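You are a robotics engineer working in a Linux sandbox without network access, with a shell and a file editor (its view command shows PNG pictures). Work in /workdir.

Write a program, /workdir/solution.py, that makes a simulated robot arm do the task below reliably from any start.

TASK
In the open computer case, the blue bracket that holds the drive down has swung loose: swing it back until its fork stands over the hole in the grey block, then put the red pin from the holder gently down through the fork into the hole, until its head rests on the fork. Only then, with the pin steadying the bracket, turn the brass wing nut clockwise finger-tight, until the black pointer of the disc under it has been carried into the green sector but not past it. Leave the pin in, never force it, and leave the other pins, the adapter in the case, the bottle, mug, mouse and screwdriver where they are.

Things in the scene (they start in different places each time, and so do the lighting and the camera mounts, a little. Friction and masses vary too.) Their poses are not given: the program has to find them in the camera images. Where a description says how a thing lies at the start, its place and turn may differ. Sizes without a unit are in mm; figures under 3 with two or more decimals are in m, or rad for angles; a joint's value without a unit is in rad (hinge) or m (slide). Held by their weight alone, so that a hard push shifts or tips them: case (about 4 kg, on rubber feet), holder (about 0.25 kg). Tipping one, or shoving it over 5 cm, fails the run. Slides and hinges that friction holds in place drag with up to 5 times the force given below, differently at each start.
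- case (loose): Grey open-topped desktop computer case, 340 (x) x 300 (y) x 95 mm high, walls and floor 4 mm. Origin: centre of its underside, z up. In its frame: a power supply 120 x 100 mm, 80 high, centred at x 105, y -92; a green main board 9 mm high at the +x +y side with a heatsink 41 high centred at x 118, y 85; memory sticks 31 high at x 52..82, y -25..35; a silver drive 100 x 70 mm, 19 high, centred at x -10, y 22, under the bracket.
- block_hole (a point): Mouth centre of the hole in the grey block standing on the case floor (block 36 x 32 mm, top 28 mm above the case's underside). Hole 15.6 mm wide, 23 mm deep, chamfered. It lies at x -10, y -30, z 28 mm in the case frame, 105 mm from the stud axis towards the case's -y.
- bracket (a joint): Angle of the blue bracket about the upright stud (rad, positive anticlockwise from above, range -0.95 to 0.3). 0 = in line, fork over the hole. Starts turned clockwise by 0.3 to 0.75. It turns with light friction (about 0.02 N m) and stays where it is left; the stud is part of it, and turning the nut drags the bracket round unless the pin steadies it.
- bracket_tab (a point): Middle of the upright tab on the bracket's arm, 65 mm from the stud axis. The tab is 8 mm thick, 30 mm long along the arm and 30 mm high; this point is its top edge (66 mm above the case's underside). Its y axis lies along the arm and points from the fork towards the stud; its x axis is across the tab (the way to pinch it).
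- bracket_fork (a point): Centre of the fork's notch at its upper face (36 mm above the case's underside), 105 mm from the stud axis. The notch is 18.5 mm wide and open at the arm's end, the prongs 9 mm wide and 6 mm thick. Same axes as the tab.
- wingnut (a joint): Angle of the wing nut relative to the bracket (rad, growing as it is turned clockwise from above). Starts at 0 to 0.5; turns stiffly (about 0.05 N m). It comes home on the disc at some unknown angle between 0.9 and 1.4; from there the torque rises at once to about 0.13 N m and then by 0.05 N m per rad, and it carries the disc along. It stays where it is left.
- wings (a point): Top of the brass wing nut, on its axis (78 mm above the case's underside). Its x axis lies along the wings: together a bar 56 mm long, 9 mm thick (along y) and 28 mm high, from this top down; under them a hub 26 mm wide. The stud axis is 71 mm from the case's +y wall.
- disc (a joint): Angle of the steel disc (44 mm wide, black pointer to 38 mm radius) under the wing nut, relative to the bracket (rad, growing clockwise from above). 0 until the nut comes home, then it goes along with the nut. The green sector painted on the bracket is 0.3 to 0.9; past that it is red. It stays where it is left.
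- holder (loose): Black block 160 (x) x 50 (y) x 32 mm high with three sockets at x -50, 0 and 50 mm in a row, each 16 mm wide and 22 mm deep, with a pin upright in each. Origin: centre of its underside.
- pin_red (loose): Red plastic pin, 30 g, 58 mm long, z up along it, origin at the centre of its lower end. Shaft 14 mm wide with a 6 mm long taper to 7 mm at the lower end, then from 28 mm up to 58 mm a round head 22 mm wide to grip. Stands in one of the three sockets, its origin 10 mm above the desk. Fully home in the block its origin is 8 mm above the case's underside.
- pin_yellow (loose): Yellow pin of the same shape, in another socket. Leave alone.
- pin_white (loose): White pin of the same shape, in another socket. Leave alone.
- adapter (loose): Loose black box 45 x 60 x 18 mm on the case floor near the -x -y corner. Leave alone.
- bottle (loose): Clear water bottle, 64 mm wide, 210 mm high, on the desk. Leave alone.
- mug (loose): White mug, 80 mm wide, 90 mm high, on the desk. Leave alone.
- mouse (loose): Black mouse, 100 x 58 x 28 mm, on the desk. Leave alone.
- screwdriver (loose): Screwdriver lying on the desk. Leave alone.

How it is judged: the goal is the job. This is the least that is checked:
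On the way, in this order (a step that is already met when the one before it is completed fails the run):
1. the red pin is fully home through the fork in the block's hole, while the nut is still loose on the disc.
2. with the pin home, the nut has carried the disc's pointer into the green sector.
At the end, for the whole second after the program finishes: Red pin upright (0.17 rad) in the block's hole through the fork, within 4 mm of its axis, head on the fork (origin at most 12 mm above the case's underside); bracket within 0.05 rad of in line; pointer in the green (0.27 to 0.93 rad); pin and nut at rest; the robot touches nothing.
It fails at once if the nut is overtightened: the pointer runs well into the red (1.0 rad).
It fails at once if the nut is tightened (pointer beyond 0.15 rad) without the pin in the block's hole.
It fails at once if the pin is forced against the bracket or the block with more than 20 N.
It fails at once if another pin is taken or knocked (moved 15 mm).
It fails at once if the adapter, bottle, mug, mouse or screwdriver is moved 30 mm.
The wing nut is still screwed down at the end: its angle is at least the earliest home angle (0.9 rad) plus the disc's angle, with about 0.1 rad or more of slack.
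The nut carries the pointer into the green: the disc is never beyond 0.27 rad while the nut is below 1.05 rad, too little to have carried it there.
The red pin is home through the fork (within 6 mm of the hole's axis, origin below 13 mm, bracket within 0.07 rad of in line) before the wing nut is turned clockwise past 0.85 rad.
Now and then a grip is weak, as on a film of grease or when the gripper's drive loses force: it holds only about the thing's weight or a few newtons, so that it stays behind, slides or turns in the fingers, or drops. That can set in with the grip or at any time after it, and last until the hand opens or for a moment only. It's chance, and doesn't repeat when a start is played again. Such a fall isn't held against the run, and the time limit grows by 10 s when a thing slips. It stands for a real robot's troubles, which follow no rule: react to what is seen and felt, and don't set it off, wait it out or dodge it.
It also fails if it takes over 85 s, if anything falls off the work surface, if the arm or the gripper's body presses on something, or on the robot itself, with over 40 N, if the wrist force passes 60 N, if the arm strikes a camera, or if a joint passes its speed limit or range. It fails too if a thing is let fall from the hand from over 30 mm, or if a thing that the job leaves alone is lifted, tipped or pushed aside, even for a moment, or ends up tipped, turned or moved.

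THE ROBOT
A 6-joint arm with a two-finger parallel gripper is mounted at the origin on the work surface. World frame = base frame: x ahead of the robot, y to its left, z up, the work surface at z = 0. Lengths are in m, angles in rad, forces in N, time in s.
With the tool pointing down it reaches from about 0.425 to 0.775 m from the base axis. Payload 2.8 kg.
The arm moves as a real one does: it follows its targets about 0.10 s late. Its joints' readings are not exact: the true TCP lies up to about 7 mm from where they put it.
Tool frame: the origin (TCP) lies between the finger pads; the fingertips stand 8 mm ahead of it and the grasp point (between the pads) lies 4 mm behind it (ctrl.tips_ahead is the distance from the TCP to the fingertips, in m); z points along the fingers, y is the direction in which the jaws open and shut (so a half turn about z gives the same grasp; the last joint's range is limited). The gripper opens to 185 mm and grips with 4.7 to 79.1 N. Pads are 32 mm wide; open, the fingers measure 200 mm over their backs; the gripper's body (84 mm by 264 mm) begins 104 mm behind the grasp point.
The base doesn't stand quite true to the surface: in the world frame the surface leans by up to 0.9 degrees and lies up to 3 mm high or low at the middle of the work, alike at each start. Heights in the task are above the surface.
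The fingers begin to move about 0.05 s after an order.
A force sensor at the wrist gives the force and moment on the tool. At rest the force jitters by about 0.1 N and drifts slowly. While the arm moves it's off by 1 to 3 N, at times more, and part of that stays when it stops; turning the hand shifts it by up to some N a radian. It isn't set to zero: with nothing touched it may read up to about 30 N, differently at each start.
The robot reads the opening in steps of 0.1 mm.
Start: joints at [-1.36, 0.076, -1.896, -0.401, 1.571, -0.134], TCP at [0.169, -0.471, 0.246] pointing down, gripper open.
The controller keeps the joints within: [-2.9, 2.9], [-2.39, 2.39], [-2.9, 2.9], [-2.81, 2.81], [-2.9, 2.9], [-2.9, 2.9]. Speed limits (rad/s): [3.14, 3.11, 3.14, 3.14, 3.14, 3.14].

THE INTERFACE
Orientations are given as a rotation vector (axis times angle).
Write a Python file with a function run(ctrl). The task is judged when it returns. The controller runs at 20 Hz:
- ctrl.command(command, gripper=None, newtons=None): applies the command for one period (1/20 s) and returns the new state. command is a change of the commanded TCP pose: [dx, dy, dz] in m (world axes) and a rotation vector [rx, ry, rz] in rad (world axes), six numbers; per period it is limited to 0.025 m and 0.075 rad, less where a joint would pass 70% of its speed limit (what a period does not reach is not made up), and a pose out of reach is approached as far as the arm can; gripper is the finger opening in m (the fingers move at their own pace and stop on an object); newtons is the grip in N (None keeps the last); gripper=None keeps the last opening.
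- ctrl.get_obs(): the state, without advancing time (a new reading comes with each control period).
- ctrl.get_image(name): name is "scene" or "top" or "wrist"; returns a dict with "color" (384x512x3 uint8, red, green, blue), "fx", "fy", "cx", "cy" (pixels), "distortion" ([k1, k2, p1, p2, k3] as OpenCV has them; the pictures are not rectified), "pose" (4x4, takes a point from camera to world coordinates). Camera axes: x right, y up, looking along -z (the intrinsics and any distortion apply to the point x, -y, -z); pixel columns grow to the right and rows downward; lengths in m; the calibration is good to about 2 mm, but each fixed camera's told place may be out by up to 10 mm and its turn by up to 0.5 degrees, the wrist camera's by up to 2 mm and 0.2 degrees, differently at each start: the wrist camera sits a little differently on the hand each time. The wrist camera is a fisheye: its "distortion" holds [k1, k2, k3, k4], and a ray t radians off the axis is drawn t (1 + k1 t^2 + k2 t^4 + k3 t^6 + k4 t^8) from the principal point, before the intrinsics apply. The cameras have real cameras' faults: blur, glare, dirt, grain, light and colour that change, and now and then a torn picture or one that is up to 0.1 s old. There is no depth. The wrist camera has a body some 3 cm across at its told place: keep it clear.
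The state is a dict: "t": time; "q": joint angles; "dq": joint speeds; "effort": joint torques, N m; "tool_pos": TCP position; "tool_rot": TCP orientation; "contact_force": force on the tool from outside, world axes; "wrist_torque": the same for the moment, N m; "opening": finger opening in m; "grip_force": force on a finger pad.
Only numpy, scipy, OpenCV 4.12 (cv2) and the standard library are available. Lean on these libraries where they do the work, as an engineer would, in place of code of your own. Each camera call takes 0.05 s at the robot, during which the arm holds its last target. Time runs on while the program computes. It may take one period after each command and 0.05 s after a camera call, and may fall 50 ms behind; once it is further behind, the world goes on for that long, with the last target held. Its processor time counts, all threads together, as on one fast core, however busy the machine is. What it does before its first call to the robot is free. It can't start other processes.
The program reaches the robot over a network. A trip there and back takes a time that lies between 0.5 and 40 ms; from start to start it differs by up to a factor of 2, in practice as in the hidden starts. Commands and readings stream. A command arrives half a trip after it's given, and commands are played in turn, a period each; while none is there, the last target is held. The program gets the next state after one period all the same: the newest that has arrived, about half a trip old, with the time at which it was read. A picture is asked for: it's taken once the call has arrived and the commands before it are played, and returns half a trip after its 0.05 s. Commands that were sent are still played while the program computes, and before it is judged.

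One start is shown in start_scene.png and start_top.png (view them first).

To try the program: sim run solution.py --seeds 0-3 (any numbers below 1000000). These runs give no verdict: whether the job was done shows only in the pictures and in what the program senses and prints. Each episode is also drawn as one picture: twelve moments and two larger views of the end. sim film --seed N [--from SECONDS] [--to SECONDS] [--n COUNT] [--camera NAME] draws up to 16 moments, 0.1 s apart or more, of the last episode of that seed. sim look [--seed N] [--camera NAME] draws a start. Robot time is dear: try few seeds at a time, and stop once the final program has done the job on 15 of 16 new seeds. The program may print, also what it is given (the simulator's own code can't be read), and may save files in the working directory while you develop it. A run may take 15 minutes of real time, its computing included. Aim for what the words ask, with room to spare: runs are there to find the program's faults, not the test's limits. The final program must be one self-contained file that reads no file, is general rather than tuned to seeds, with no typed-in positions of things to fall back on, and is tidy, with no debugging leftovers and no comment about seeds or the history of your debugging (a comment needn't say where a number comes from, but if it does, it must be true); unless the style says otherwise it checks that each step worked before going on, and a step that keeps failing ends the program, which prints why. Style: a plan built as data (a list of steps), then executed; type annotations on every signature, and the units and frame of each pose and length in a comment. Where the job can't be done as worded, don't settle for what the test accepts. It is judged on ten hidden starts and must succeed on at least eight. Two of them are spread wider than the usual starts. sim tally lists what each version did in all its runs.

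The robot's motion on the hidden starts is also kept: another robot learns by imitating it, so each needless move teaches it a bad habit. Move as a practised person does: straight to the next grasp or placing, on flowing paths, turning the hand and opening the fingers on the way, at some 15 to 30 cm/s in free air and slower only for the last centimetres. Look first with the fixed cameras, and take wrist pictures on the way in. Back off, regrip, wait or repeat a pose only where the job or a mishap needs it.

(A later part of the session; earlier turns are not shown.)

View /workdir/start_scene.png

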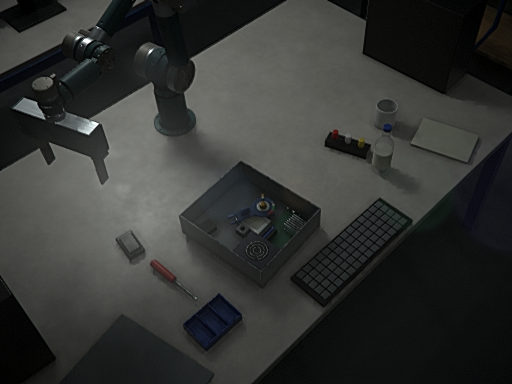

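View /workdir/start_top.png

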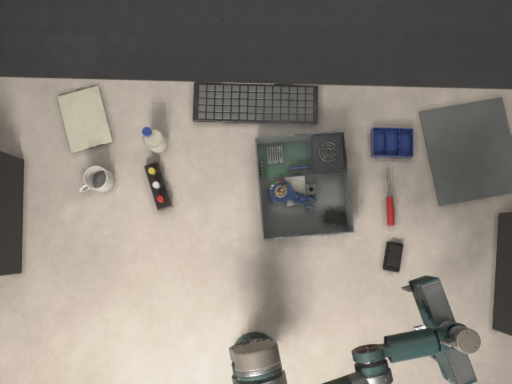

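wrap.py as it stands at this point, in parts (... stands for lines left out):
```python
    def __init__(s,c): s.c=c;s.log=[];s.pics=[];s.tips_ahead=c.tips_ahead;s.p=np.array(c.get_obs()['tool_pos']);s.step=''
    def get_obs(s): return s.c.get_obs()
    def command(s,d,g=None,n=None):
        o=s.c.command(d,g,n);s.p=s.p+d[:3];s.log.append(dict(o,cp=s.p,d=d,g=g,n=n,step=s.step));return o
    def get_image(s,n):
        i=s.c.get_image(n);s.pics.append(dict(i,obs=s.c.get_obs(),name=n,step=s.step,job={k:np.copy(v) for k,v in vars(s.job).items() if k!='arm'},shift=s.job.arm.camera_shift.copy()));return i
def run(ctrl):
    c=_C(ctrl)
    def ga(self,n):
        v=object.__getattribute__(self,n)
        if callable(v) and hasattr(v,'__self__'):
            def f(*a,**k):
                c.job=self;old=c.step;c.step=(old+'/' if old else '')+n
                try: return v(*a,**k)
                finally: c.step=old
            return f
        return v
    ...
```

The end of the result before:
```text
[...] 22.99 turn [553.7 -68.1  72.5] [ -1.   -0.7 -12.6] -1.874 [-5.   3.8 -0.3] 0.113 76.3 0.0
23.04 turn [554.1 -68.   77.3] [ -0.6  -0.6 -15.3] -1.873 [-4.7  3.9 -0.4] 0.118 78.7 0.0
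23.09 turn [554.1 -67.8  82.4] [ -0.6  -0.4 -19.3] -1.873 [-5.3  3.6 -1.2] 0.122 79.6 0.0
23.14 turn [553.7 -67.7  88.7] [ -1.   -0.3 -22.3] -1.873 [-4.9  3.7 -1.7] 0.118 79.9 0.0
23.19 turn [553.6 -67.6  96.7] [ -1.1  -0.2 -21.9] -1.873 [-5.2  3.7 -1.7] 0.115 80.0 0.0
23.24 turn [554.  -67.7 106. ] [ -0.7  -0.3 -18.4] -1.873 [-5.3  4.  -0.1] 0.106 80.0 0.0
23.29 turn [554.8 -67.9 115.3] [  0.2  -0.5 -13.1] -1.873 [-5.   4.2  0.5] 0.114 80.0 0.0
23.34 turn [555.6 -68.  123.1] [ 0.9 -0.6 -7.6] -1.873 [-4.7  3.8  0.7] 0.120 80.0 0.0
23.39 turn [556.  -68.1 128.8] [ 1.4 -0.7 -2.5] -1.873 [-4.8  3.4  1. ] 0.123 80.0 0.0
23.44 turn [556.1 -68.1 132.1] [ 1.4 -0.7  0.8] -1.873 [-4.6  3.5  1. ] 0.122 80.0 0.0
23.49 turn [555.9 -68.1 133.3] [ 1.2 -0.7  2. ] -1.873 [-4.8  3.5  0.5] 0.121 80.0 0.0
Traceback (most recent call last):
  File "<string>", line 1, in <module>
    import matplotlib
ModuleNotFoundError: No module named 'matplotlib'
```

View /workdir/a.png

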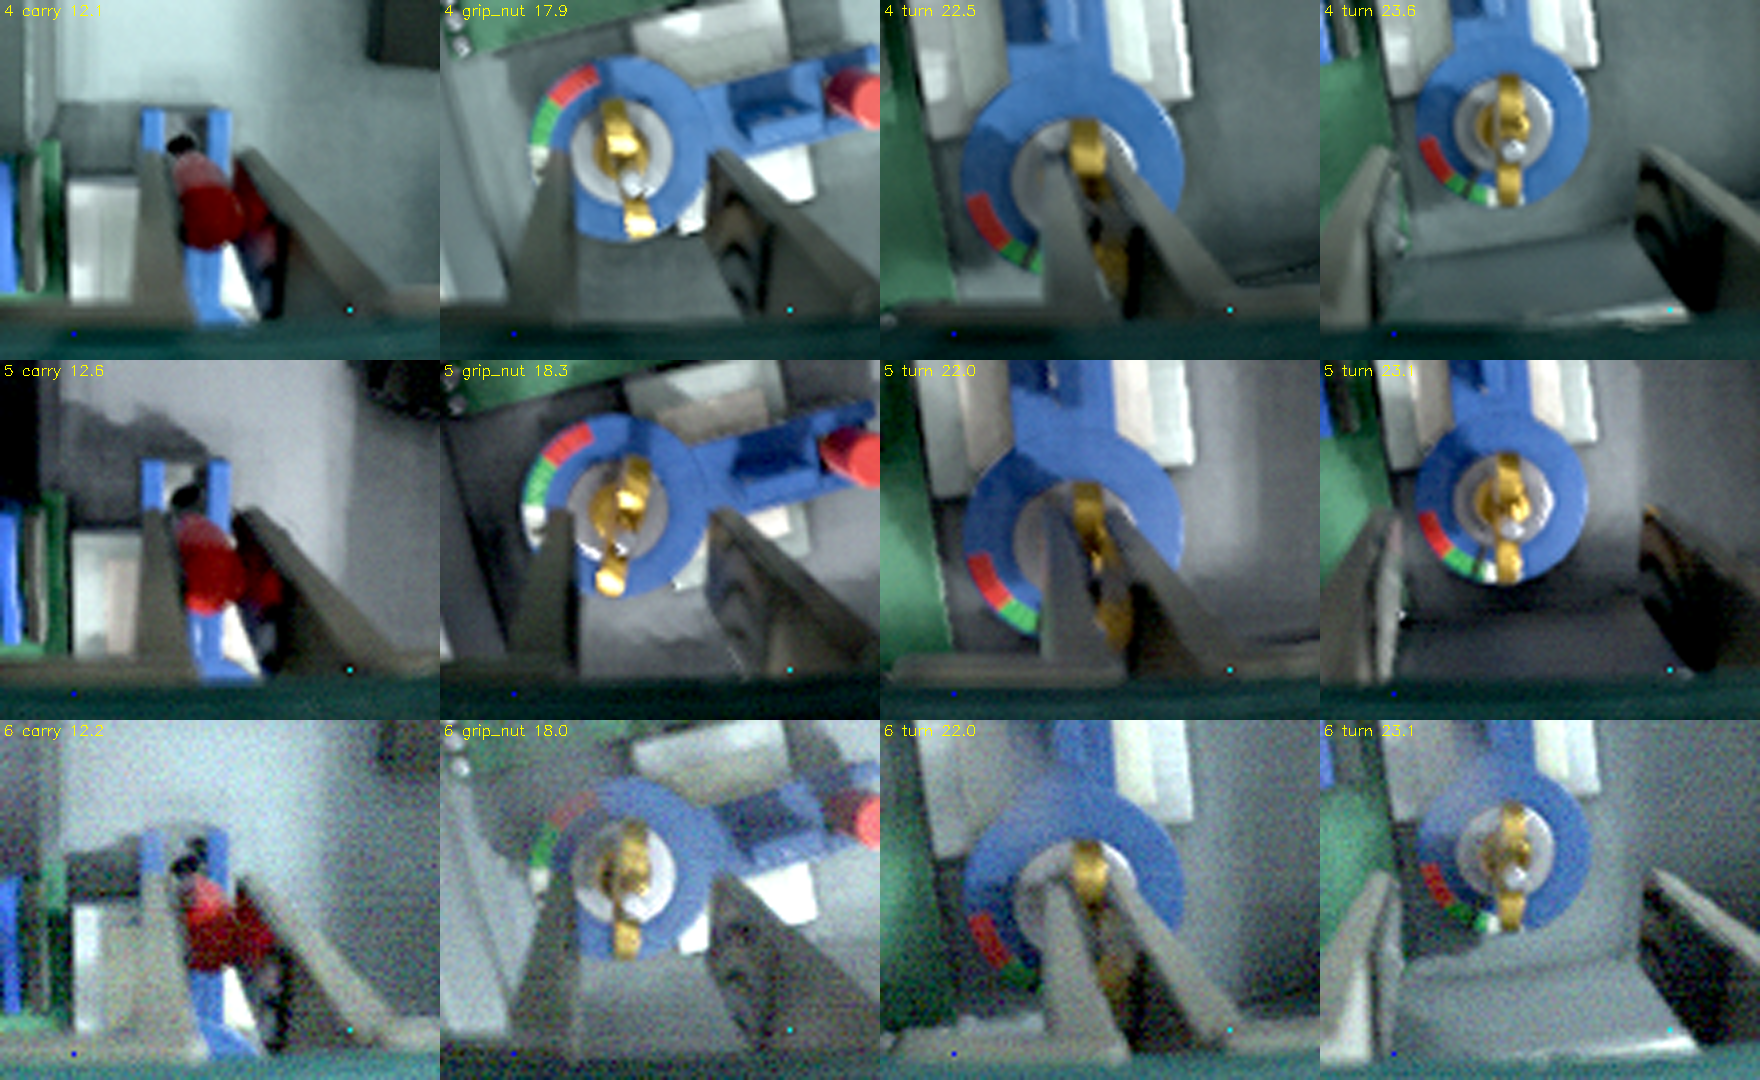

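```bash
cd /workdir; python3 - <<'E'
s=open('solution.py').read()
def between(a,b,new):
    global s
    i=s.index(a);j=s.index(b,i) if b else len(s);s=s[:i]+new+s[j:]
between('A "place" is','"""\nfrom __','''A "place" is the array (x, y, z, yaw) of an upright frame in the world frame. A "pose" of a thing
is its place followed by the bracket's angle (0 for things without one). The hand's "attitude" is
(yaw, tilt): the heading of the tool's x in the world frame, then a lean about the tool's y that
swings the fingers from straight down towards that heading.
''')
between('class StepFailed','# ------','''class StepFailed(Exception):
    """A step did not have the effect it should have."""


class GaveUp(Exception):
    """A step kept failing."""


''')
between('def turned','def turned','''def to_local(place: Array, points: Array) -> Array:
    """Take points (m) from the world frame to a place's frame."""
    return to_world(turned(np.zeros(3), -place[..., 3]), points - place[..., :3])


def at_height(point: Array, z: float) -> Array:
    """The point straight above or below another, at height z (m, the point's frame)."""
    return np.r_[point[:2], z]


''')
between('def pointing_down','# ------','''def orientation(attitude: ArrayLike) -> Rotation:
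    """The tool's orientation in the world frame for an attitude (rad)."""
    yaw, tilt = attitude
    return Rotation.from_euler("yxz", [tilt, np.pi, yaw])


''')
s=s.replace('''"""The bracket (m, bracket frame) and the block's hole (m, case frame)."""''','''"""The bracket's arm, fork and round plate (m, bracket frame)."""''')
between('    return join([edge(*side, BLUE, wall=0.006','def landmark','''    return join([edge(*side, BLUE, wall=0.006, swings=True) for side in blue])


''')
between('CASE_OUTLINE = join','HEAD_OUTLINE','''HOLE_OUTLINE = edge(*arc(HOLE - 0.002 * UP, 0.0078, 32), LIGHT, dark=True)
LANDMARK_OUTLINE = landmark_outline()
''')
between('    def tints_at','def tints(','''    def tints_at(self, points: Array) -> Array:
        """The tints at points (m, world frame)."""
        return tints(self.read(points)[0])

    def tint(self, channel: int) -> Array:
        """One colour's tint over the whole picture."""
        colour, light = cv2.split(cv2.transform(self.rgb, CHANNEL_MIX[[channel, LIGHT]]))
        return colour / (light + DARK_LEVEL)


''')
s=s.replace("+ np.float32(0.15)","+ DARK_LEVEL").replace(".mean(1) + 0.15)",".mean(1) + DARK_LEVEL)").replace("BODY_ROW = 238","DARK_LEVEL = 0.15  # share of white added to a brightness, to keep dark noise down\nBODY_ROW = 238")
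between('        self.tint = cv2.split','        self.scale','        self.blue, self.red = picture.tint(BLUE), picture.tint(RED)\n')
s=s.replace("self.tint[BLUE]","self.blue").replace("self.tint[RED]","self.red")
s=s.replace('''            hole = at(to_world(places, HOLE + 0.013 * circle)) - at(to_world(places, HOLE + 0.003 * circle))
''','''            hole = (at(to_world(places, HOLE + 0.013 * circle))
                    - at(to_world(places, HOLE + 0.003 * circle)))
''').replace("""The case's place and the bracket's angle: a blue""","""The case's pose: a blue""")
between('def measure_case','    if match <','''def measure_case(picture: Picture, guess: Array, reach: float, hole_seen: bool) -> Array:
    """The case's pose, from a guess that is within reach (m, world frame) of it."""
    near = join([BRACKET_OUTLINE, HOLE_OUTLINE]) if hole_seen else BRACKET_OUTLINE
    start = search_outline(picture, near, guess, reach)
    start, _ = fit_outline(picture, near, start,
                           [0.01, 0.01, *((0.003, 0.05) if hole_seen else (0.0005, 1e-6)), 0.1])
    pose, match = fit_outline(picture, join([near, LANDMARK_OUTLINE]), start,
                              [0.01, 0.01, 0.005, 0.05, 0.1], 0.005)
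''')
between('def measure_pin','def measure_nut','''def measure_pin(picture: Picture, guess: Array) -> Array:
    """The upright red pin's lower end (m, world frame), taking the guess's height as true."""
    pose, match = fit_outline(picture, HEAD_OUTLINE, np.r_[guess, 0, 0],
                              [0.005, 0.005, 1e-6, 1e-6, 1e-6])
    if match < 0.35 or picture.tints_at(pose[None, :3] + PIN_LENGTH * UP)[0, RED] < 0.08:
        raise StepFailed("the red pin is not where it should be")
    return pose[:3]


def measure_slide(picture: Picture, held: Array) -> float:
    """How far (m) the pin, its lower end gripped at held (m, tool frame), has slid down."""
    slides = np.arange(-0.012, 0.036, 0.001)
    rear_rim = held + grid([-HEAD_RADIUS], [-0.002, 0, 0.002], slides - PIN_LENGTH)
    red = picture.tints_at(picture.tool_pos + picture.tool_rot.apply(rear_rim))[:, RED]
    rise = ndimage.gaussian_filter1d(red.reshape(3, -1).mean(0), 3, order=1, mode="nearest")
    return float(slides[rise.argmax()])


def red_spots(picture: Picture) -> list[Array]:
    """Red things of about the pin's size near the desk's level (m, world frame), reddest first."""
    red = cv2.GaussianBlur(picture.tint(RED) * (picture.hidden == 0), (0, 0), 1.5)
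    score = red - cv2.blur(red, (41, 41))
    return [picture.on_plane(pixel, 0.02) for pixel in peaks(score, 20)
            if score[pixel[1], pixel[0]] > 0.13]


def measure_fallen_pin(picture: Picture, guess: Array) -> tuple[Array, float, float]:
    """The red patch near a guess (m, world frame), taken to lie at the guess's height.

    Returns its centroid (m, world frame), its thin end's heading (rad) and its length (m).
    """
    steps = np.arange(-0.07, 0.07, 0.001)
    points = (guess + grid(steps, steps, [0])).reshape(len(steps), len(steps), 3)
    values, seen = picture.read(points)
    red = ndimage.gaussian_filter(tints(values)[..., RED] * seen, 1)
    labels, count = ndimage.label((red > max(0.45 * red.max(), 0.1))
                                  & (values[..., RED] > values[..., YELLOW]))
    sizes = np.bincount(labels.ravel())[1:]
    if count == 0 or sizes.max() < 300:
        raise StepFailed("the wrist camera does not find the fallen pin")
    patch = points[labels == sizes.argmax() + 1]
    centroid = patch.mean(0)
    axis = np.linalg.eigh(np.cov(patch.T))[1][:, -1]
    along = (patch - centroid) @ axis
    axis *= np.sign(np.mean(along ** 3))
    return centroid, float(np.arctan2(axis[1], axis[0])), float(np.ptp(along))


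''')
between('def measure_pointer','# ------','''def measure_pointer(picture: Picture, bracket: Array, nut: float) -> float:
    """The disc's angle, given the nut's (rad, clockwise on the bracket): a dark spoke."""
    angles = np.arange(max(nut - NUT_HOME[1], 0) - 0.08, max(nut - NUT_HOME[0], 0) + 0.08, 0.01)
    headings = np.pi / 2 - angles[:, None] + np.array([-0.13, 0, 0.13])[:, None, None]
    spokes = polar(np.linspace(0.026, 0.037, 8), headings, PLATE_TOP + 0.002)
    values, seen = picture.read(to_world(bracket, spokes))
    left, middle, right = np.log(values[..., LIGHT] + values[..., BLUE:YELLOW].max(-1) * 2 / 3 + 0.05)
    score = ndimage.gaussian_filter1d(((np.minimum(left, right) - middle) * seen[1]).mean(1), 2)
    if score.max() < 0.05:
        raise StepFailed("the wrist camera cannot make out the pointer")
    return float(angles[score.argmax()])


def felt_home(angles: Array, torques: Array) -> float | None:
    """The nut's angle (rad) at which its torque (N m) stepped up, if it has done so."""
    steps = []
    for home in np.arange(NUT_HOME[0] - 0.05, min(NUT_HOME[1] + 0.05, angles[-1] - 0.16), 0.02):
        after, before = (torques[np.abs(angles - home - side * 0.11) < 0.09] for side in (1, -1))
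        if len(after) and len(before):
            steps.append((after.mean() - before.mean(), home))
    rise, home = max(steps, default=(0, 0))
    return home if rise > 0.065 else None


''')
between('PERIOD = ','def rounded_path','''PERIOD = 0.05       # s
CRUISE = 0.28       # m/s in free air
CREEP = 0.06        # m/s over the last or first centimetres next to a thing
ACCELERATION = 0.7  # m/s^2
TURN_RATE = 1.3     # rad/s of the hand in free air


''')
s=s.replace('''"""The level shift (m per period, world frame) that relieves a sideways force (N, world frame)."""''','''"""The level shift (m per period) that relieves a sideways force (N), both world frame."""''').replace("(size - 1.5) * 0.00003, 0, 0.0003","(size - 1.5) * 0.0001, 0, 0.0003")
s=s.replace('''        self.rot = self.true_rot
''','''        heading = self.true_rot.apply([1, 0, 0])
        self.attitude = np.array([np.arctan2(heading[1], heading[0]), 0.0])
''').replace("with the TCP pose last commanded (m, world frame)","with the TCP position (m, world frame) and attitude (rad) last commanded")
between('    def tick','        path = rounded','''    def tick(self, pos: Array, attitude: ArrayLike) -> None:
        """Command a TCP position (m, world frame) and an attitude (rad) for one period."""
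        turn = orientation(attitude) * orientation(self.attitude).inv()
        self.state = self.ctrl.command(np.r_[pos - self.pos, turn.as_rotvec()],
                                       self.jaws, self.squeeze)
        self.pos, self.attitude = np.array(pos), np.array(attitude)

    def hold(self, periods: int) -> None:
        """Keep the commanded position and attitude."""
        for _ in range(periods):
            self.tick(self.pos, self.attitude)

    def travel(self, via: Sequence[Array], attitude: ArrayLike, slow_start: float = 0.0,
               slow_end: float = 0.0, watch: Callable[[], bool] | None = None) -> bool:
        """Flow past TCP positions to the last (m, world frame), taking up attitude on the way.

        The first slow_start and last slow_end (m) are crept without turning. If watch
        turns false the arm brakes, and False is returned.
        """
''')
s=s.replace("start, turn = self.rot, (rot * self.rot.inv()).as_rotvec()","start, turn = self.attitude, attitude - self.attitude").replace("Rotation.from_rotvec(turn * np.interp(now, times, share)) * start)","start + turn * np.interp(now, times, share))")
between('    def close','    def close','''    def touch_down(self, z: float) -> None:
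        """Sink slowly until the TCP is at height z (m, world frame) or something is touched."""
        rest = self.force
        while self.pos[2] > z and (self.force - rest)[2] < 4:
            self.tick(at_height(self.pos, max(z, self.pos[2] - 0.02 * PERIOD)), self.attitude)
        if self.pos[2] > z:
            self.tick(at_height(self.pos, self.true_pos[2]), self.attitude)
        self.hold(2)

''')
between('    def release','    def picture','''    def release(self, opening: float) -> None:
        """Start opening to a width (m), and return once the pads are off what they held."""
        free = min(self.opening + 0.004, opening - 0.001) if self.jaws == 0 else 0
        self.jaws = opening
        self.await_opening(free)

    def await_opening(self, opening: float) -> None:
        """Hold still until the pads are at least this far apart (m)."""
        for _ in range(30):
            if self.opening >= opening:
                return
            self.hold(1)
        raise StepFailed("the fingers do not open")

''')
between('    def look',None,'''    def look(self, measure: Callable[..., Any], *known: Any) -> Any:
        """Measure something in a wrist picture, taking another if it is not good enough."""
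        for _ in range(2):
            with suppress(StepFailed):
                return measure(self.picture("wrist"), *known)
        return measure(self.picture("wrist"), *known)


# ---------------------------------------------------------------- the job

# TCP heights: m above the desk.
CLEAR_HEIGHT = 0.150  # the empty hand passes over the case's walls
CARRY_HEIGHT = 0.175  # so does the held pin
LOOK_HEIGHT = 0.125
HOVER_HEIGHT = 0.105  # just clear of the tab, the pin's head and the wings
TAB_GRIP_HEIGHT = 0.054
NUT_GRIP_HEIGHT = 0.065
PIN_GRIP = 0.042  # m, from the pin's lower end along its axis to the TCP
OPEN = 0.044      # m between the pads on the way to a grasp

IN_LINE = 0.018    # rad of the bracket, within which the shaft clears the prongs
SWING_LEAD = 0.022  # rad about the stud by which the arm falls short against friction
FORK_PLAY = 0.035  # rad the nut drags the bracket before the pin stops it
# Rad, clockwise on the bracket.
POINTER_AIM = 0.58
POINTER_GOOD = (0.35, 0.9)
NUT_SAFE = 1.74   # the pointer is in the green wherever the nut came home
NUT_LIMIT = 1.88

# Things a fallen pin may lie on, as (x from, x to, y from, y to, top): m, case frame.
CASE_BOXES = np.array([
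    (-0.160, 0.180, -0.225, 0.075, 0.004),   # floor
    (0.055, 0.176, -0.105, 0.066, 0.009),    # main board
    (-0.050, 0.050, -0.088, -0.018, 0.019),  # drive
    (-0.018, 0.018, -0.125, 0.040, 0.036),   # bracket, in line
    (0.062, 0.092, -0.100, -0.040, 0.031),   # memory
    (0.098, 0.158, -0.018, 0.038, 0.041),    # heatsink
    (0.055, 0.175, -0.217, -0.117, 0.080),   # power supply
])
SHELF = np.array([0.110, -0.155, 0.080])  # m, case frame: where a fallen pin is laid to regrip it
REGRIP_TILT = 0.9  # rad, the hand's lean for that grip


class Job:
    """What is known of the scene, and the steps that change it."""

    case: Array     # pose, m and rad, world frame
    holder: Array   # place, m and rad, world frame
    sockets: Array  # m, holder frame: x of the red, yellow and white pins
    bottle: Array   # m, world frame
    held: Array     # m, tool frame: the gripped pin's lower end
    nut: float      # rad, clockwise on the bracket
    first_view: Picture

    def __init__(self, arm: Arm) -> None:
        self.arm = arm
        self.case_is_rough = True
        self.nut_home: float | None = None  # rad, clockwise on the bracket
        self.nudges = cycle([0.0, 0.004, -0.004])  # m, along the case's y, per try at the hole

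    @property
    def bracket(self) -> Array:
        """The bracket's place."""
        return turned(self.case, self.case[3] + self.case[4])

    @property
    def socket(self) -> Array:
        """The red pin's lower end when in the holder (m, world frame)."""
        return to_world(self.holder, [self.sockets[0], 0, PIN_STORED])

    @property
    def seat(self) -> Array:
        """The red pin's lower end when home (m, world frame)."""
        return to_world(self.case, at_height(HOLE, PIN_HOME))

    def above(self, point: Array, height: float) -> Array:
        """The position (m, world frame) over a point, at a height (m) above the desk."""
        return at_height(point, self.case[2] + height)

    def route(self, goal: Array, height: float) -> list[Array]:
        """Up to a height (m above the desk), across, and down to goal (m, world frame)."""
        here = self.arm.pos
        if np.linalg.norm((goal - here)[:2]) < 0.02:
            return [goal]
        climb = [self.above(here, height)] if here[2] < self.case[2] + height - 0.01 else []
        return [*climb, self.above(goal, height), goal]

    def has_pin(self) -> bool:
        """Whether the fingers are closed on something as wide as the pin's head."""
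        return self.arm.jaws == 0 and abs(self.arm.opening - 2 * HEAD_RADIUS) < 0.004

    def bottle_room(self, point: Array, yaws: ArrayLike) -> Array:
        """The gap (m) from the gripper's body, over point (m, world frame), to the bottle."""
        bottle = np.abs(to_local(turned(point, yaws), self.bottle)[..., :2])
        return np.linalg.norm(np.maximum(bottle - [0.042, 0.132], 0), axis=-1) - 0.032

    # The bracket

    def survey(self) -> None:
        """Find the case, the holder and the bottle with the top camera."""
        self.first_view = self.arm.picture("top")
        overview = Overview(self.first_view)
        self.case = overview.case()
        self.holder, self.sockets = overview.holder()
        self.bottle = overview.bottle()

    def grip_tab(self) -> None:
        """Fly in over the tab, measure the case on the way down, and pinch the tab."""
        arm = self.arm
        arm.release(OPEN)
        view = self.above(to_world(self.bracket, TAB_TOP), LOOK_HEIGHT)
        arm.travel(self.route(view, CARRY_HEIGHT), (self.bracket[3] - np.pi / 2, 0))
        arm.hold(2)
        guess = self.case
        self.case = arm.look(measure_case, guess, 0.036, True)
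        if self.case_is_rough:  # the top camera's error is much the same for everything it saw
            self.holder[:3] += (self.case - guess)[:3]
            self.bottle += (self.case - guess)[:3]
            self.case_is_rough = False
        grip = self.above(to_world(self.bracket, TAB_TOP), TAB_GRIP_HEIGHT)
        arm.travel([grip + 0.045 * UP, grip], (self.bracket[3] - np.pi / 2, 0), slow_end=0.012)
        arm.close(10, 0.008, "the tab")

    def swing_bracket(self) -> None:
        """Carry the tab round the stud until the fork is seen over the hole."""
        arm = self.arm
        angle, lead = -self.case[4], -np.sign(self.case[4]) * SWING_LEAD
        for _ in range(4):
            radius, attitude = arm.pos - self.case[:3], arm.attitude
            periods = int(5 + abs(angle) * 28)
            for share in ease(np.arange(1, periods + 3) / periods):
                arm.tick(to_world(turned(self.case, share * (angle + lead)), radius),
                         attitude + [share * angle, 0])
            self.case = arm.look(measure_case, np.r_[self.case[:4], 0], 0.0, True)
            if abs(self.case[4]) < IN_LINE:
                self.centre_camera()
                return
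            angle, lead = -0.7 * self.case[4], 0.0
        raise StepFailed(f"the bracket stays {self.case[4]:.2f} rad out of line")

    def centre_camera(self) -> None:
        """Correct the wrist camera's place: a squarely pinched tab is midway between the pads."""
        arm = self.arm
        aside = arm.true_rot.inv().apply(to_world(self.bracket, TAB_TOP) - arm.true_pos)[1]
        if arm.opening < 0.009 and abs(aside) < 0.004:
            arm.camera_shift[1] -= aside
            self.case[:3] -= arm.true_rot.apply([0, aside, 0])

    # The pin

    def find_stored_pin(self, picture: Picture) -> Array:
        """The lower end of the red pin in its socket (m, world frame)."""
        self.holder = measure_holder(picture, self.holder, self.sockets)
        return measure_pin(picture, self.socket)

    def grip_upright_pin(self, pin: Array) -> None:
        """Come down on the pin whose lower end is at pin (m, world frame) and grip its head."""
        arm = self.arm
        grip = pin + PIN_GRIP * UP
        arm.await_opening(OPEN - 0.008)
        arm.travel([grip + 0.05 * UP, grip], arm.attitude, slow_end=0.015)
        arm.close(20, 2 * HEAD_RADIUS, "the pin")
        self.held = arm.true_rot.inv().apply(pin - arm.true_pos) * [1, 0, 1]

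    def take_pin(self) -> None:
        """Grip the red pin in the holder, with the jaws across the row if the bottle allows."""
        arm = self.arm
        arm.release(OPEN)
        twists = np.arange(-1.6, 1.2, 0.05)
        yaws = wrap(self.holder[3], np.pi) + twists
        room = np.minimum(self.bottle_room(self.socket, yaws), 0.035)
        yaw = yaws[np.argmax(room - 0.005 * np.abs(twists))]
        arm.travel(self.route(self.above(self.socket, LOOK_HEIGHT), CLEAR_HEIGHT), (yaw, 0),
                   slow_start=0.008)
        arm.hold(2)
        self.grip_upright_pin(arm.look(self.find_stored_pin))

    def aim_pin(self, picture: Picture) -> None:
        """Measure the hole from close by, and allow for a pin that has slid in the fingers."""
        leaning = self.arm.attitude[1] != 0
        self.case = measure_case(picture, self.case, 0.009 if leaning else 0.0, False)
        slide = 0.0 if leaning else measure_slide(picture, self.held)
        if abs(slide) > 0.005:
            self.held[2] += slide

    def carry_pin(self) -> None:
        """Bring the pin over the fork, upright, minding that it stays in the hand."""
        arm = self.arm
        lean = np.sign(self.held[0]) * (abs(self.held[0]) > HEAD_RADIUS)
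        attitude = (self.case[3] + (np.pi / 2 if lean < 0 else -np.pi / 2),
                    lean * (REGRIP_TILT - np.pi / 2))
        hover = self.above(self.seat - orientation(attitude).apply(self.held), HOVER_HEIGHT)
        if arm.travel(self.route(hover, CARRY_HEIGHT), attitude, 0.02, watch=self.has_pin):
            arm.hold(2)
            arm.look(self.aim_pin)
        if not self.has_pin():
            raise StepFailed("the pin has slipped out of the fingers")

    def insert_pin(self) -> None:
        """Lower the pin, giving way to what it touches, until its head lands on the fork."""
        arm = self.arm
        goal = self.seat - orientation(arm.attitude).apply(self.held)
        aim = to_world(turned(goal, self.case[3]), [0, next(self.nudges), 0])
        arm.squeeze = 7  # N: a light grip lets the pin slide before it can be forced
        rest, speed, stalled = arm.force, 0.0, 0
        while self.has_pin():
            force, height = arm.force - rest, arm.true_pos[2] - goal[2]
            if height < -0.006 or (height < 0.005 and force[2] > 2.5) or stalled > 25:
                arm.tick(at_height(arm.pos, arm.true_pos[2]), arm.attitude)
                if height > 0.011:
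                    raise StepFailed("the pin does not enter the hole")
                return
            speed = min(speed + 0.02, np.interp(arm.pos[2] - goal[2], [0.002, 0.007, 0.026, 0.042],
                                                [0.009, 0.018, 0.018, 0.08]))
            if force[2] > 4:
                speed, stalled = -0.002 * max(force[2] - 6, 0), stalled + 1
            if height < 0.032:
                aim += give_way(force)
            sideways = np.clip(aim - arm.pos, -0.001, 0.001) * [1, 1, 0]
            arm.tick(arm.pos + sideways - speed * PERIOD * UP, arm.attitude)

    def see_pin_home(self, picture: Picture) -> None:
        """Check the pin from aside, where a head that stands proud seems shifted."""
        self.case = measure_case(picture, self.case, 0.006, False)
        if np.linalg.norm(measure_pin(picture, self.seat) - self.seat) > 0.0023:
            raise StepFailed("the pin's head does not rest on the fork")
        if abs(self.case[4]) > 0.06:
            raise StepFailed("the pin does not pass through the fork")
        self.nut = measure_nut(picture, self.bracket, np.arange(-0.25, 0.8, 0.01))

    def leave_pin(self) -> None:
        """Let go of the pin, cross to the nut, and see from there that the pin is home."""
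        arm = self.arm
        arm.release(OPEN)
        arm.travel([self.above(arm.pos, HOVER_HEIGHT + 0.012), self.above(self.case, HOVER_HEIGHT)],
                   (self.case[3] - 0.25, 0), slow_start=0.015)
        arm.hold(2)
        arm.look(self.see_pin_home)

    # A pin that has slipped

    def spot_pin(self) -> Array | None:
        """A red thing (m, world frame) that is neither the dial nor was lying about before."""
        dial = to_world(self.bracket, polar(0.035, 0.37, PLATE_TOP))
        old = [spot for spot in red_spots(self.first_view)
               if np.linalg.norm((spot - self.socket)[:2]) > 0.04
               and np.linalg.norm((spot - self.case[:3])[:2]) > 0.08]
        for camera in ("top", "scene"):
            picture = self.arm.picture(camera)
            fixtures = picture.on_plane(
                picture.project(np.array([dial, self.above(self.case, NUT_GRIP_HEIGHT)])), 0.02)
            for spot in red_spots(picture):
                tint = picture.tints_at(spot[None])[0]
                if (tint[RED] > 1.3 * tint[YELLOW] and 0.3 < np.linalg.norm(spot) < 0.8
                        and np.linalg.norm(np.vstack([*old, fixtures]) - spot, axis=1).min() > 0.032):
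                    return spot
        return None

    def lying_height(self, point: Array) -> float:
        """Height (m above the desk) of the axis of a pin lying at point (m, world frame)."""
        x, y, _ = to_local(self.case, point)
        return HEAD_RADIUS + max((top for x0, x1, y0, y1, top in CASE_BOXES
                                  if x0 < x < x1 and y0 < y < y1), default=0.0)

    def view_fallen_pin(self, spot: Array, yaw: float) -> tuple[Array, float, float]:
        """Hover over spot (m, world frame) and measure the pin there once it lies still."""
        arm = self.arm
        view = self.above(to_world(turned(spot, yaw), [-0.04, 0, 0]), LOOK_HEIGHT)
        arm.travel(self.route(view, CLEAR_HEIGHT), (yaw, 0))
        for _ in range(12):
            arm.hold(2)
            guess = self.above(spot, self.lying_height(spot))
            spot, heading, length = arm.look(measure_fallen_pin, guess)
            if np.linalg.norm(spot - guess) < 0.001:
                return spot, heading, length
        raise StepFailed("the pin keeps rolling")

    def recover_pin(self) -> None:
        """Get the pin back into the hand, wherever it has stayed or fallen."""
        arm = self.arm
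        if self.has_pin():
            return
        arm.release(OPEN)
        if np.linalg.norm((arm.pos - self.socket)[:2]) < 0.04:
            with suppress(StepFailed):
                return self.take_pin()
        arm.hold(8)
        spot = self.spot_pin()
        if spot is None:  # the arm may be hiding it
            aside = polar(0.5, np.arctan2(self.seat[1], self.seat[0]) - 0.7)
            arm.travel(self.route(self.above(aside, 0.24), 0.24), (-np.pi / 2, 0))
            spot = self.spot_pin()
        if spot is None:
            raise StepFailed("the red pin is nowhere to be seen within reach")
        spot, heading, length = self.view_fallen_pin(spot, arm.attitude[0])
        if np.linalg.norm((spot - self.socket)[:2]) < 0.02 and length < 0.048:
            self.take_pin()
        elif np.linalg.norm((spot - self.seat)[:2]) < 0.02 and length < 0.048:
            arm.travel([self.above(self.seat, LOOK_HEIGHT)], (self.case[3] - np.pi / 2, 0))
            self.grip_upright_pin(self.seat + 0.004 * UP)
        elif length < 0.04:
            raise StepFailed("the fallen pin does not lie so that it can be gripped")
        else:
            self.regrip_on_shelf(self.pick_lying_pin(spot, heading))

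    def pick_lying_pin(self, centroid: Array, heading: float) -> int:
        """Grip a lying pin's head from above, given its centroid (m, world frame) and heading.

        Returns 1 if its tip points along the tool's x, or -1 if the other way.
        """
        arm = self.arm
        sense = 1 if abs(wrap(heading + 0.3)) < np.pi / 2 else -1
        yaw = wrap(heading + 0.3, np.pi) - 0.3
        grip = centroid - polar(0.011, heading)
        if self.bottle_room(grip, yaw) < 0.008:
            raise StepFailed("the fallen pin lies too close to the bottle")
        arm.jaws = 0.036
        arm.travel([self.above(grip, LOOK_HEIGHT - 0.01)], (yaw, 0))
        rest = arm.force
        arm.travel([grip + 0.022 * UP], (yaw, 0), slow_end=0.1,
                   watch=partial(arm.is_unloaded, rest))
        arm.touch_down(grip[2], rest)
        arm.close(20, 2 * HEAD_RADIUS, "the fallen pin")
        return sense

    def regrip_on_shelf(self, sense: int) -> None:
        """Lay the level pin on the power supply and grip it aslant, so it can be stood up."""
        arm = self.arm
        yaw = self.case[3] - sense * np.pi / 2
        head = to_world(self.case, SHELF + HEAD_RADIUS * UP)
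        if not arm.travel(self.route(head + 0.012 * UP, CARRY_HEIGHT), (yaw, 0), 0.09, 0.01,
                          self.has_pin):
            raise StepFailed("the pin has slipped out of the fingers")
        arm.hold(2)
        arm.touch_down(head[2] - 0.006, arm.force)
        arm.release(0.029)  # the pads stay close by, so that the pin cannot roll off
        grip = head + 0.009 * UP
        arm.travel([grip + 0.006 * UP], (yaw, 0))
        arm.pivot((yaw, sense * REGRIP_TILT))
        arm.touch_down(grip[2], arm.force)
        arm.close(30, 2 * HEAD_RADIUS, "the pin")
        tip = head + polar(0.044, self.case[3] - np.pi / 2)
        self.held = arm.true_rot.inv().apply(tip - arm.true_pos) * [1, 0, 1]

    # The nut

    def grip_nut(self) -> None:
        """Pinch the wings."""
        arm = self.arm
        arm.release(OPEN)
        grip, attitude = self.above(self.case, NUT_GRIP_HEIGHT), (self.bracket[3] - self.nut, 0)
        if arm.pos[2] > grip[2] + 0.03:
            arm.travel([grip + 0.025 * UP, grip], attitude, slow_end=0.012)
        else:
            arm.travel([grip], attitude)
        arm.close(30, 0.009, "the wings")

    def turn_nut(self) -> None:
        """Turn clockwise, feel the nut come home, and go on to the middle of the green."""
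        arm = self.arm
        zero = self.case[3] - FORK_PLAY  # rad, world frame: the hand's yaw at a nut angle of 0
        angles, torques, rate, home = [], [], 0.0, self.nut_home
        while arm.opening < 0.013:  # wider, and the wings are prising a weak grip open
            goal = NUT_SAFE if home is None else min(home + POINTER_AIM, NUT_LIMIT)
            left = goal - (zero - arm.attitude[0])
            if left < 0.002:
                break
            rate = min(rate + 0.15, 0.8, np.sqrt(4 * left), left / PERIOD)
            arm.tick(arm.pos, arm.attitude - [rate * PERIOD, 0])
            angles.append(wrap(zero - arm.true_yaw))
            torques.append(arm.state["wrist_torque"][2])
            home = self.nut_home or felt_home(np.array(angles), np.array(torques))
        arm.hold(2)
        self.nut, self.nut_home = zero - arm.attitude[0], home

    def read_dial(self, picture: Picture) -> float:
        """The disc's angle (rad, clockwise on the bracket); notes the nut's angle as well."""
        self.case = measure_case(picture, np.r_[self.case[:4], -FORK_PLAY], 0.003, False)
        self.nut = measure_nut(picture, self.bracket, self.nut + np.arange(-0.7, 0.25, 0.01))
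        return measure_pointer(picture, self.bracket, self.nut)

    def check_pointer(self) -> None:
        """Let go of the wings and see between the fingers that the pointer is in the green."""
        self.arm.release(0.064)
        self.arm.await_opening(0.056)
        try:
            pointer = self.arm.look(self.read_dial)
        except StepFailed:
            if self.nut_home is None:
                raise
            pointer = self.nut - self.nut_home
        if not POINTER_GOOD[0] < pointer < POINTER_GOOD[1]:
            self.nut_home = self.nut - pointer if pointer > 0.12 else None
            raise StepFailed(f"the pointer stands at {pointer:.2f} rad, not well in the green")

    def withdraw(self) -> None:
        """Lift the open hand out of the case."""
        arm = self.arm
        arm.travel([self.above(arm.pos, CLEAR_HEIGHT)], arm.attitude, slow_start=0.008)
        if arm.true_pos[2] < self.case[2] + HOVER_HEIGHT:
            raise StepFailed("the hand is not clear of the nut")


# ---------------------------------------------------------------- the plan

class Step(NamedTuple):
    """An action that raises StepFailed unless it worked, and what to do before trying it again."""
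    name: str
    action: Callable[[Job], None]
    repair: tuple[Step, ...] = ()


def build_plan() -> list[Step]:
    """The steps of the job, in order."""
    grip_tab = Step("grip the tab", Job.grip_tab)
    recover = Step("recover the pin", Job.recover_pin)
    carry = Step("carry the pin to the fork", Job.carry_pin, (recover,))
    insert = Step("insert the pin", Job.insert_pin, (carry,))
    grip_nut = Step("grip the wings", Job.grip_nut)
    turn = Step("turn the nut", Job.turn_nut)
    return [
        Step("survey the desk", Job.survey),
        grip_tab,
        Step("swing the bracket into line", Job.swing_bracket, (grip_tab,)),
        Step("take the red pin", Job.take_pin),
        carry,
        insert,
        Step("leave the pin home", Job.leave_pin, (recover, carry, insert)),
        grip_nut,
        turn,
        Step("check the pointer", Job.check_pointer, (grip_nut, turn)),
        Step("withdraw", Job.withdraw),
    ]


def execute(step: Step, job: Job, tries: int = 3) -> None:
    """Carry out a step, repairing and repeating it when it fails."""
    for tries_left in reversed(range(tries)):
        try:
            return step.action(job)
        except StepFailed as failure:
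            if not tries_left:
                raise GaveUp(f"could not {step.name}: {failure}") from failure
            print(f"Trying again to {step.name}: {failure}")
        for repair in step.repair:
            execute(repair, job)


def run(ctrl: Any) -> None:
    """Do the job, or stop and say why not."""
    job = Job(Arm(ctrl))
    try:
        for step in build_plan():
            execute(step, job)
    except GaveUp as reason:
        print(f"Stopped: {reason}")
    else:
        print("Done: the pin is home and the pointer is in the green.")
''')
between('    def touch_down','        if self.pos[2] > z:\n            self.tick(at_height(self.pos, self.true','''    def pivot(self, attitude: ArrayLike) -> None:
        """Turn the hand about the TCP to an attitude (rad)."""
        start, turn = self.attitude, attitude - self.attitude
        periods = int(1.5 * np.linalg.norm(turn) / (0.8 * PERIOD)) + 1
        for share in ease(np.arange(1, periods + 5) / periods):
            self.tick(self.pos, start + share * turn)

    def is_unloaded(self, rest: Array) -> bool:
        """Whether nothing pushes the hand up, given the force when free (N, world frame)."""
        return (self.force - rest)[2] < 5

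    def touch_down(self, z: float, rest: Array) -> None:
        """Sink slowly to TCP height z (m, world frame), or until the force departs from rest."""
        while self.pos[2] > z and self.is_unloaded(rest):
            self.tick(at_height(self.pos, max(z, self.pos[2] - 0.02 * PERIOD)), self.attitude)
''')
s=s.replace('''        heading = self.true_rot.apply([1, 0, 0])
        self.attitude = np.array([np.arctan2(heading[1], heading[0]), 0.0])
''','''        self.attitude = np.array([self.true_yaw, 0.0])
''').replace('''    @property
    def force(''','''    @property
    def true_yaw(self) -> float:
        """The heading of the tool's x as read from the joints (rad, world frame)."""
        x, y, _ = self.true_rot.apply([1, 0, 0])
        return float(np.arctan2(y, x))

    @property
    def force(''').replace("from operator","from itertools import cycle\nfrom operator").replace("true_pos","read_pos").replace("true_rot","read_rot").replace("true_yaw","read_yaw")
s=s.replace("leaning = self.arm.attitude[1] != 0","leaning = abs(self.arm.attitude[1]) > 0.1")
open('solution.py','w').write(s)
w=open('wrap.py').read()
w=w.replace("for k,v in vars(s.job).items() if k!='arm'","for k,v in vars(s.job).items() if k not in('arm','first_view','nudges')").replace("hasattr(v,'__self__'):","hasattr(v,'__self__') and n not in('has_pin','above','route'):")
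w=w.replace("                try: return v(*a,**k)\n","""                try:
                    r=v(*a,**k);A=self.arm
                    if n=='swing_bracket':print('swing %.3f shift %.1f z %.1f'%(self.case[4],A.camera_shift[1]*1e3,self.case[2]*1e3),end=' | ')
                    if n=='aim_pin':print('slide %.0f'%(1e3*measure_slide(a[0],self.held)),end=' | ')
                    if n=='insert_pin':print('seat',((A.read_pos+A.read_rot.apply(self.held)-self.seat)*1e3).round(1),end=' | ')
                    if n=='see_pin_home':print('pin %.1f nut0 %.2f'%(1e3*np.linalg.norm(measure_pin(a[0],self.seat)-self.seat),self.nut),end=' | ')
                    if n=='read_dial':print('br %.3f nut %.2f hand %.2f home %.2f ptr %.2f'%(self.case[4],self.nut,self.bracket[3]-A.read_yaw,self.nut_home or -1,r))
                    if n in('spot_pin','view_fallen_pin'):print(n,r,'t',A.state['t'])
                    return r
""").replace("        o=s.c.command(d,g,n)","        g,n=globals().get('_fault',lambda s,g,n:(g,n))(s,g,n)\n        o=s.c.command(d,g,n)")
open('wrap.py','w').write(w)
E
sed -i "s/grep -v 'KEY\\\\|printed:'/grep -v '^ *KEY\\\\|printed:\\\\|drawn'/" go.sh; cat go.sh | head -1; time bash go.sh 7-14;  python3 pc.py 7,8,9,10,11,12,13,14 leave,check
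```

View /workdir/a.png

```text
mkdir -p d2; cat solution.py $2 wrap.py > dev.py; sim run dev.py --seeds $1 > o.txt; grep -v '^ *KEY\|printed:\|drawn' o.txt | sed 's/(forces.*limit)//'
seed 7: ran (1.37 s)
  peaks : {'wrist_N': 0.15, 'joint_speed': 0.0}
    r/dev.py", line 797, in survey
        self.first_view = self.arm.picture("top")
                          ~~~~~~~~~~~~~~~~^^^^^^^
      File "/workdir/dev.py", line 690, in picture
        shot = dict(self.ctrl.get_image(camera))
                    ~~~~~~~~~~~~~~~~~~~^^^^^^^^
      File "/workdir/dev.py", line 1166, in get_image
        i=s.c.get_image(n);s.pics.append(dict(i,obs=s.c.get_obs(),name=n,step=s.step,job={k:np.copy(v) for k,v in vars(s.job).items() if k not in('arm','first_view','nudges')},shift=s.job.arm.camera_shift.copy()));return i
                                                                                                                       ^^^^^
    AttributeError: '_C' object has no attribute 'job'
    
seed 8: ran (1.38 s)
  peaks : {'wrist_N': 0.15, 'joint_speed': 0.0}
    r/dev.py", line 797, in survey
        self.first_view = self.arm.picture("top")
                          ~~~~~~~~~~~~~~~~^^^^^^^
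      File "/workdir/dev.py", line 690, in picture
        shot = dict(self.ctrl.get_image(camera))
                    ~~~~~~~~~~~~~~~~~~~^^^^^^^^
      File "/workdir/dev.py", line 1166, in get_image
        i=s.c.get_image(n);s.pics.append(dict(i,obs=s.c.get_obs(),name=n,step=s.step,job={k:np.copy(v) for k,v in vars(s.job).items() if k not in('arm','first_view','nudges')},shift=s.job.arm.camera_shift.copy()));return i
                                                                                                                       ^^^^^
    AttributeError: '_C' object has no attribute 'job'
    
seed 9: ran (1.37 s)
  peaks : {'wrist_N': 0.15, 'joint_speed': 0.0}
    r/dev.py", line 797, in survey
        self.first_view = self.arm.picture("top")
                          ~~~~~~~~~~~~~~~~^^^^^^^
      File "/workdir/dev.py", line 690, in picture
        shot = dict(self.ctrl.get_image(camera))
                    ~~~~~~~~~~~~~~~~~~~^^^^^^^^
      File "/workdir/dev.py", line 1166, in get_image
        i=s.c.get_image(n);s.pics.append(dict(i,obs=s.c.get_obs(),name=n,step=s.step,job={k:np.copy(v) for k,v in vars(s.job).items() if k not in('arm','first_view','nudges')},shift=s.job.arm.camera_shift.copy()));return i
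                                                                                                                       ^^^^^
    AttributeError: '_C' object has no attribute 'job'
    
seed 10: ran (1.37 s)
  peaks : {'wrist_N': 0.15, 'joint_speed': 0.0}
    r/dev.py", line 797, in survey
        self.first_view = self.arm.picture("top")
                          ~~~~~~~~~~~~~~~~^^^^^^^
      File "/workdir/dev.py", line 690, in picture
        shot = dict(self.ctrl.get_image(camera))
                    ~~~~~~~~~~~~~~~~~~~^^^^^^^^
      File "/workdir/dev.py", line 1166, in get_image
        i=s.c.get_image(n);s.pics.append(dict(i,obs=s.c.get_obs(),name=n,step=s.step,job={k:np.copy(v) for k,v in vars(s.job).items() if k not in('arm','first_view','nudges')},shift=s.job.arm.camera_shift.copy()));return i
                                                                                                                       ^^^^^
    AttributeError: '_C' object has no attribute 'job'
    
seed 11: ran (1.38 s)
  peaks : {'wrist_N': 0.15, 'joint_speed': 0.0}
    r/dev.py", line 797, in survey
        self.first_view = self.arm.picture("top")
                          ~~~~~~~~~~~~~~~~^^^^^^^
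      File "/workdir/dev.py", line 690, in picture
        shot = dict(self.ctrl.get_image(camera))
                    ~~~~~~~~~~~~~~~~~~~^^^^^^^^
      File "/workdir/dev.py", line 1166, in get_image
        i=s.c.get_image(n);s.pics.append(dict(i,obs=s.c.get_obs(),name=n,step=s.step,job={k:np.copy(v) for k,v in vars(s.job).items() if k not in('arm','first_view','nudges')},shift=s.job.arm.camera_shift.copy()));return i
                                                                                                                       ^^^^^
    AttributeError: '_C' object has no attribute 'job'
    
seed 12: ran (1.38 s)
  peaks : {'wrist_N': 0.15, 'joint_speed': 0.0}
    r/dev.py", line 797, in survey
        self.first_view = self.arm.picture("top")
                          ~~~~~~~~~~~~~~~~^^^^^^^
      File "/workdir/dev.py", line 690, in picture
        shot = dict(self.ctrl.get_image(camera))
                    ~~~~~~~~~~~~~~~~~~~^^^^^^^^
      File "/workdir/dev.py", line 1166, in get_image
        i=s.c.get_image(n);s.pics.append(dict(i,obs=s.c.get_obs(),name=n,step=s.step,job={k:np.copy(v) for k,v in vars(s.job).items() if k not in('arm','first_view','nudges')},shift=s.job.arm.camera_shift.copy()));return i
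                                                                                                                       ^^^^^
    AttributeError: '_C' object has no attribute 'job'
    
seed 13: ran (1.37 s)
  peaks : {'wrist_N': 0.15, 'joint_speed': 0.0}
    r/dev.py", line 797, in survey
        self.first_view = self.arm.picture("top")
                          ~~~~~~~~~~~~~~~~^^^^^^^
      File "/workdir/dev.py", line 690, in picture
        shot = dict(self.ctrl.get_image(camera))
                    ~~~~~~~~~~~~~~~~~~~^^^^^^^^
      File "/workdir/dev.py", line 1166, in get_image
        i=s.c.get_image(n);s.pics.append(dict(i,obs=s.c.get_obs(),name=n,step=s.step,job={k:np.copy(v) for k,v in vars(s.job).items() if k not in('arm','first_view','nudges')},shift=s.job.arm.camera_shift.copy()));return i
                                                                                                                       ^^^^^
    AttributeError: '_C' object has no attribute 'job'
    
seed 14: ran (1.39 s)
  peaks : {'wrist_N': 0.15, 'joint_speed': 0.0}
    r/dev.py", line 797, in survey
        self.first_view = self.arm.picture("top")
                          ~~~~~~~~~~~~~~~~^^^^^^^
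      File "/workdir/dev.py", line 690, in picture
        shot = dict(self.ctrl.get_image(camera))
                    ~~~~~~~~~~~~~~~~~~~^^^^^^^^
      File "/workdir/dev.py", line 1166, in get_image
        i=s.c.get_image(n);s.pics.append(dict(i,obs=s.c.get_obs(),name=n,step=s.step,job={k:np.copy(v) for k,v in vars(s.job).items() if k not in('arm','first_view','nudges')},shift=s.job.arm.camera_shift.copy()));return i
                                                                                                                       ^^^^^
    AttributeError: '_C' object has no attribute 'job'
    
8 run

real	0m7.747s
user	0m0.053s
sys	0m0.045s
Traceback (most recent call last):
  File "/workdir/pc.py", line 8, in <module>
    sheet(L,4)
    ~~~~~^^^^^
  File "/workdir/u.py", line 21, in sheet
    cv2.imwrite(f,np.vstack([np.hstack(L[i:i+n]) for i in range(0,len(L),n)])[...,::-1])
                  ~~~~~~~~~^^^^^^^^^^^^^^^^^^^^^^^^^^^^^^^^^^^^^^^^^^^^^^^^^^
ValueError: need at least one array to concatenate
```

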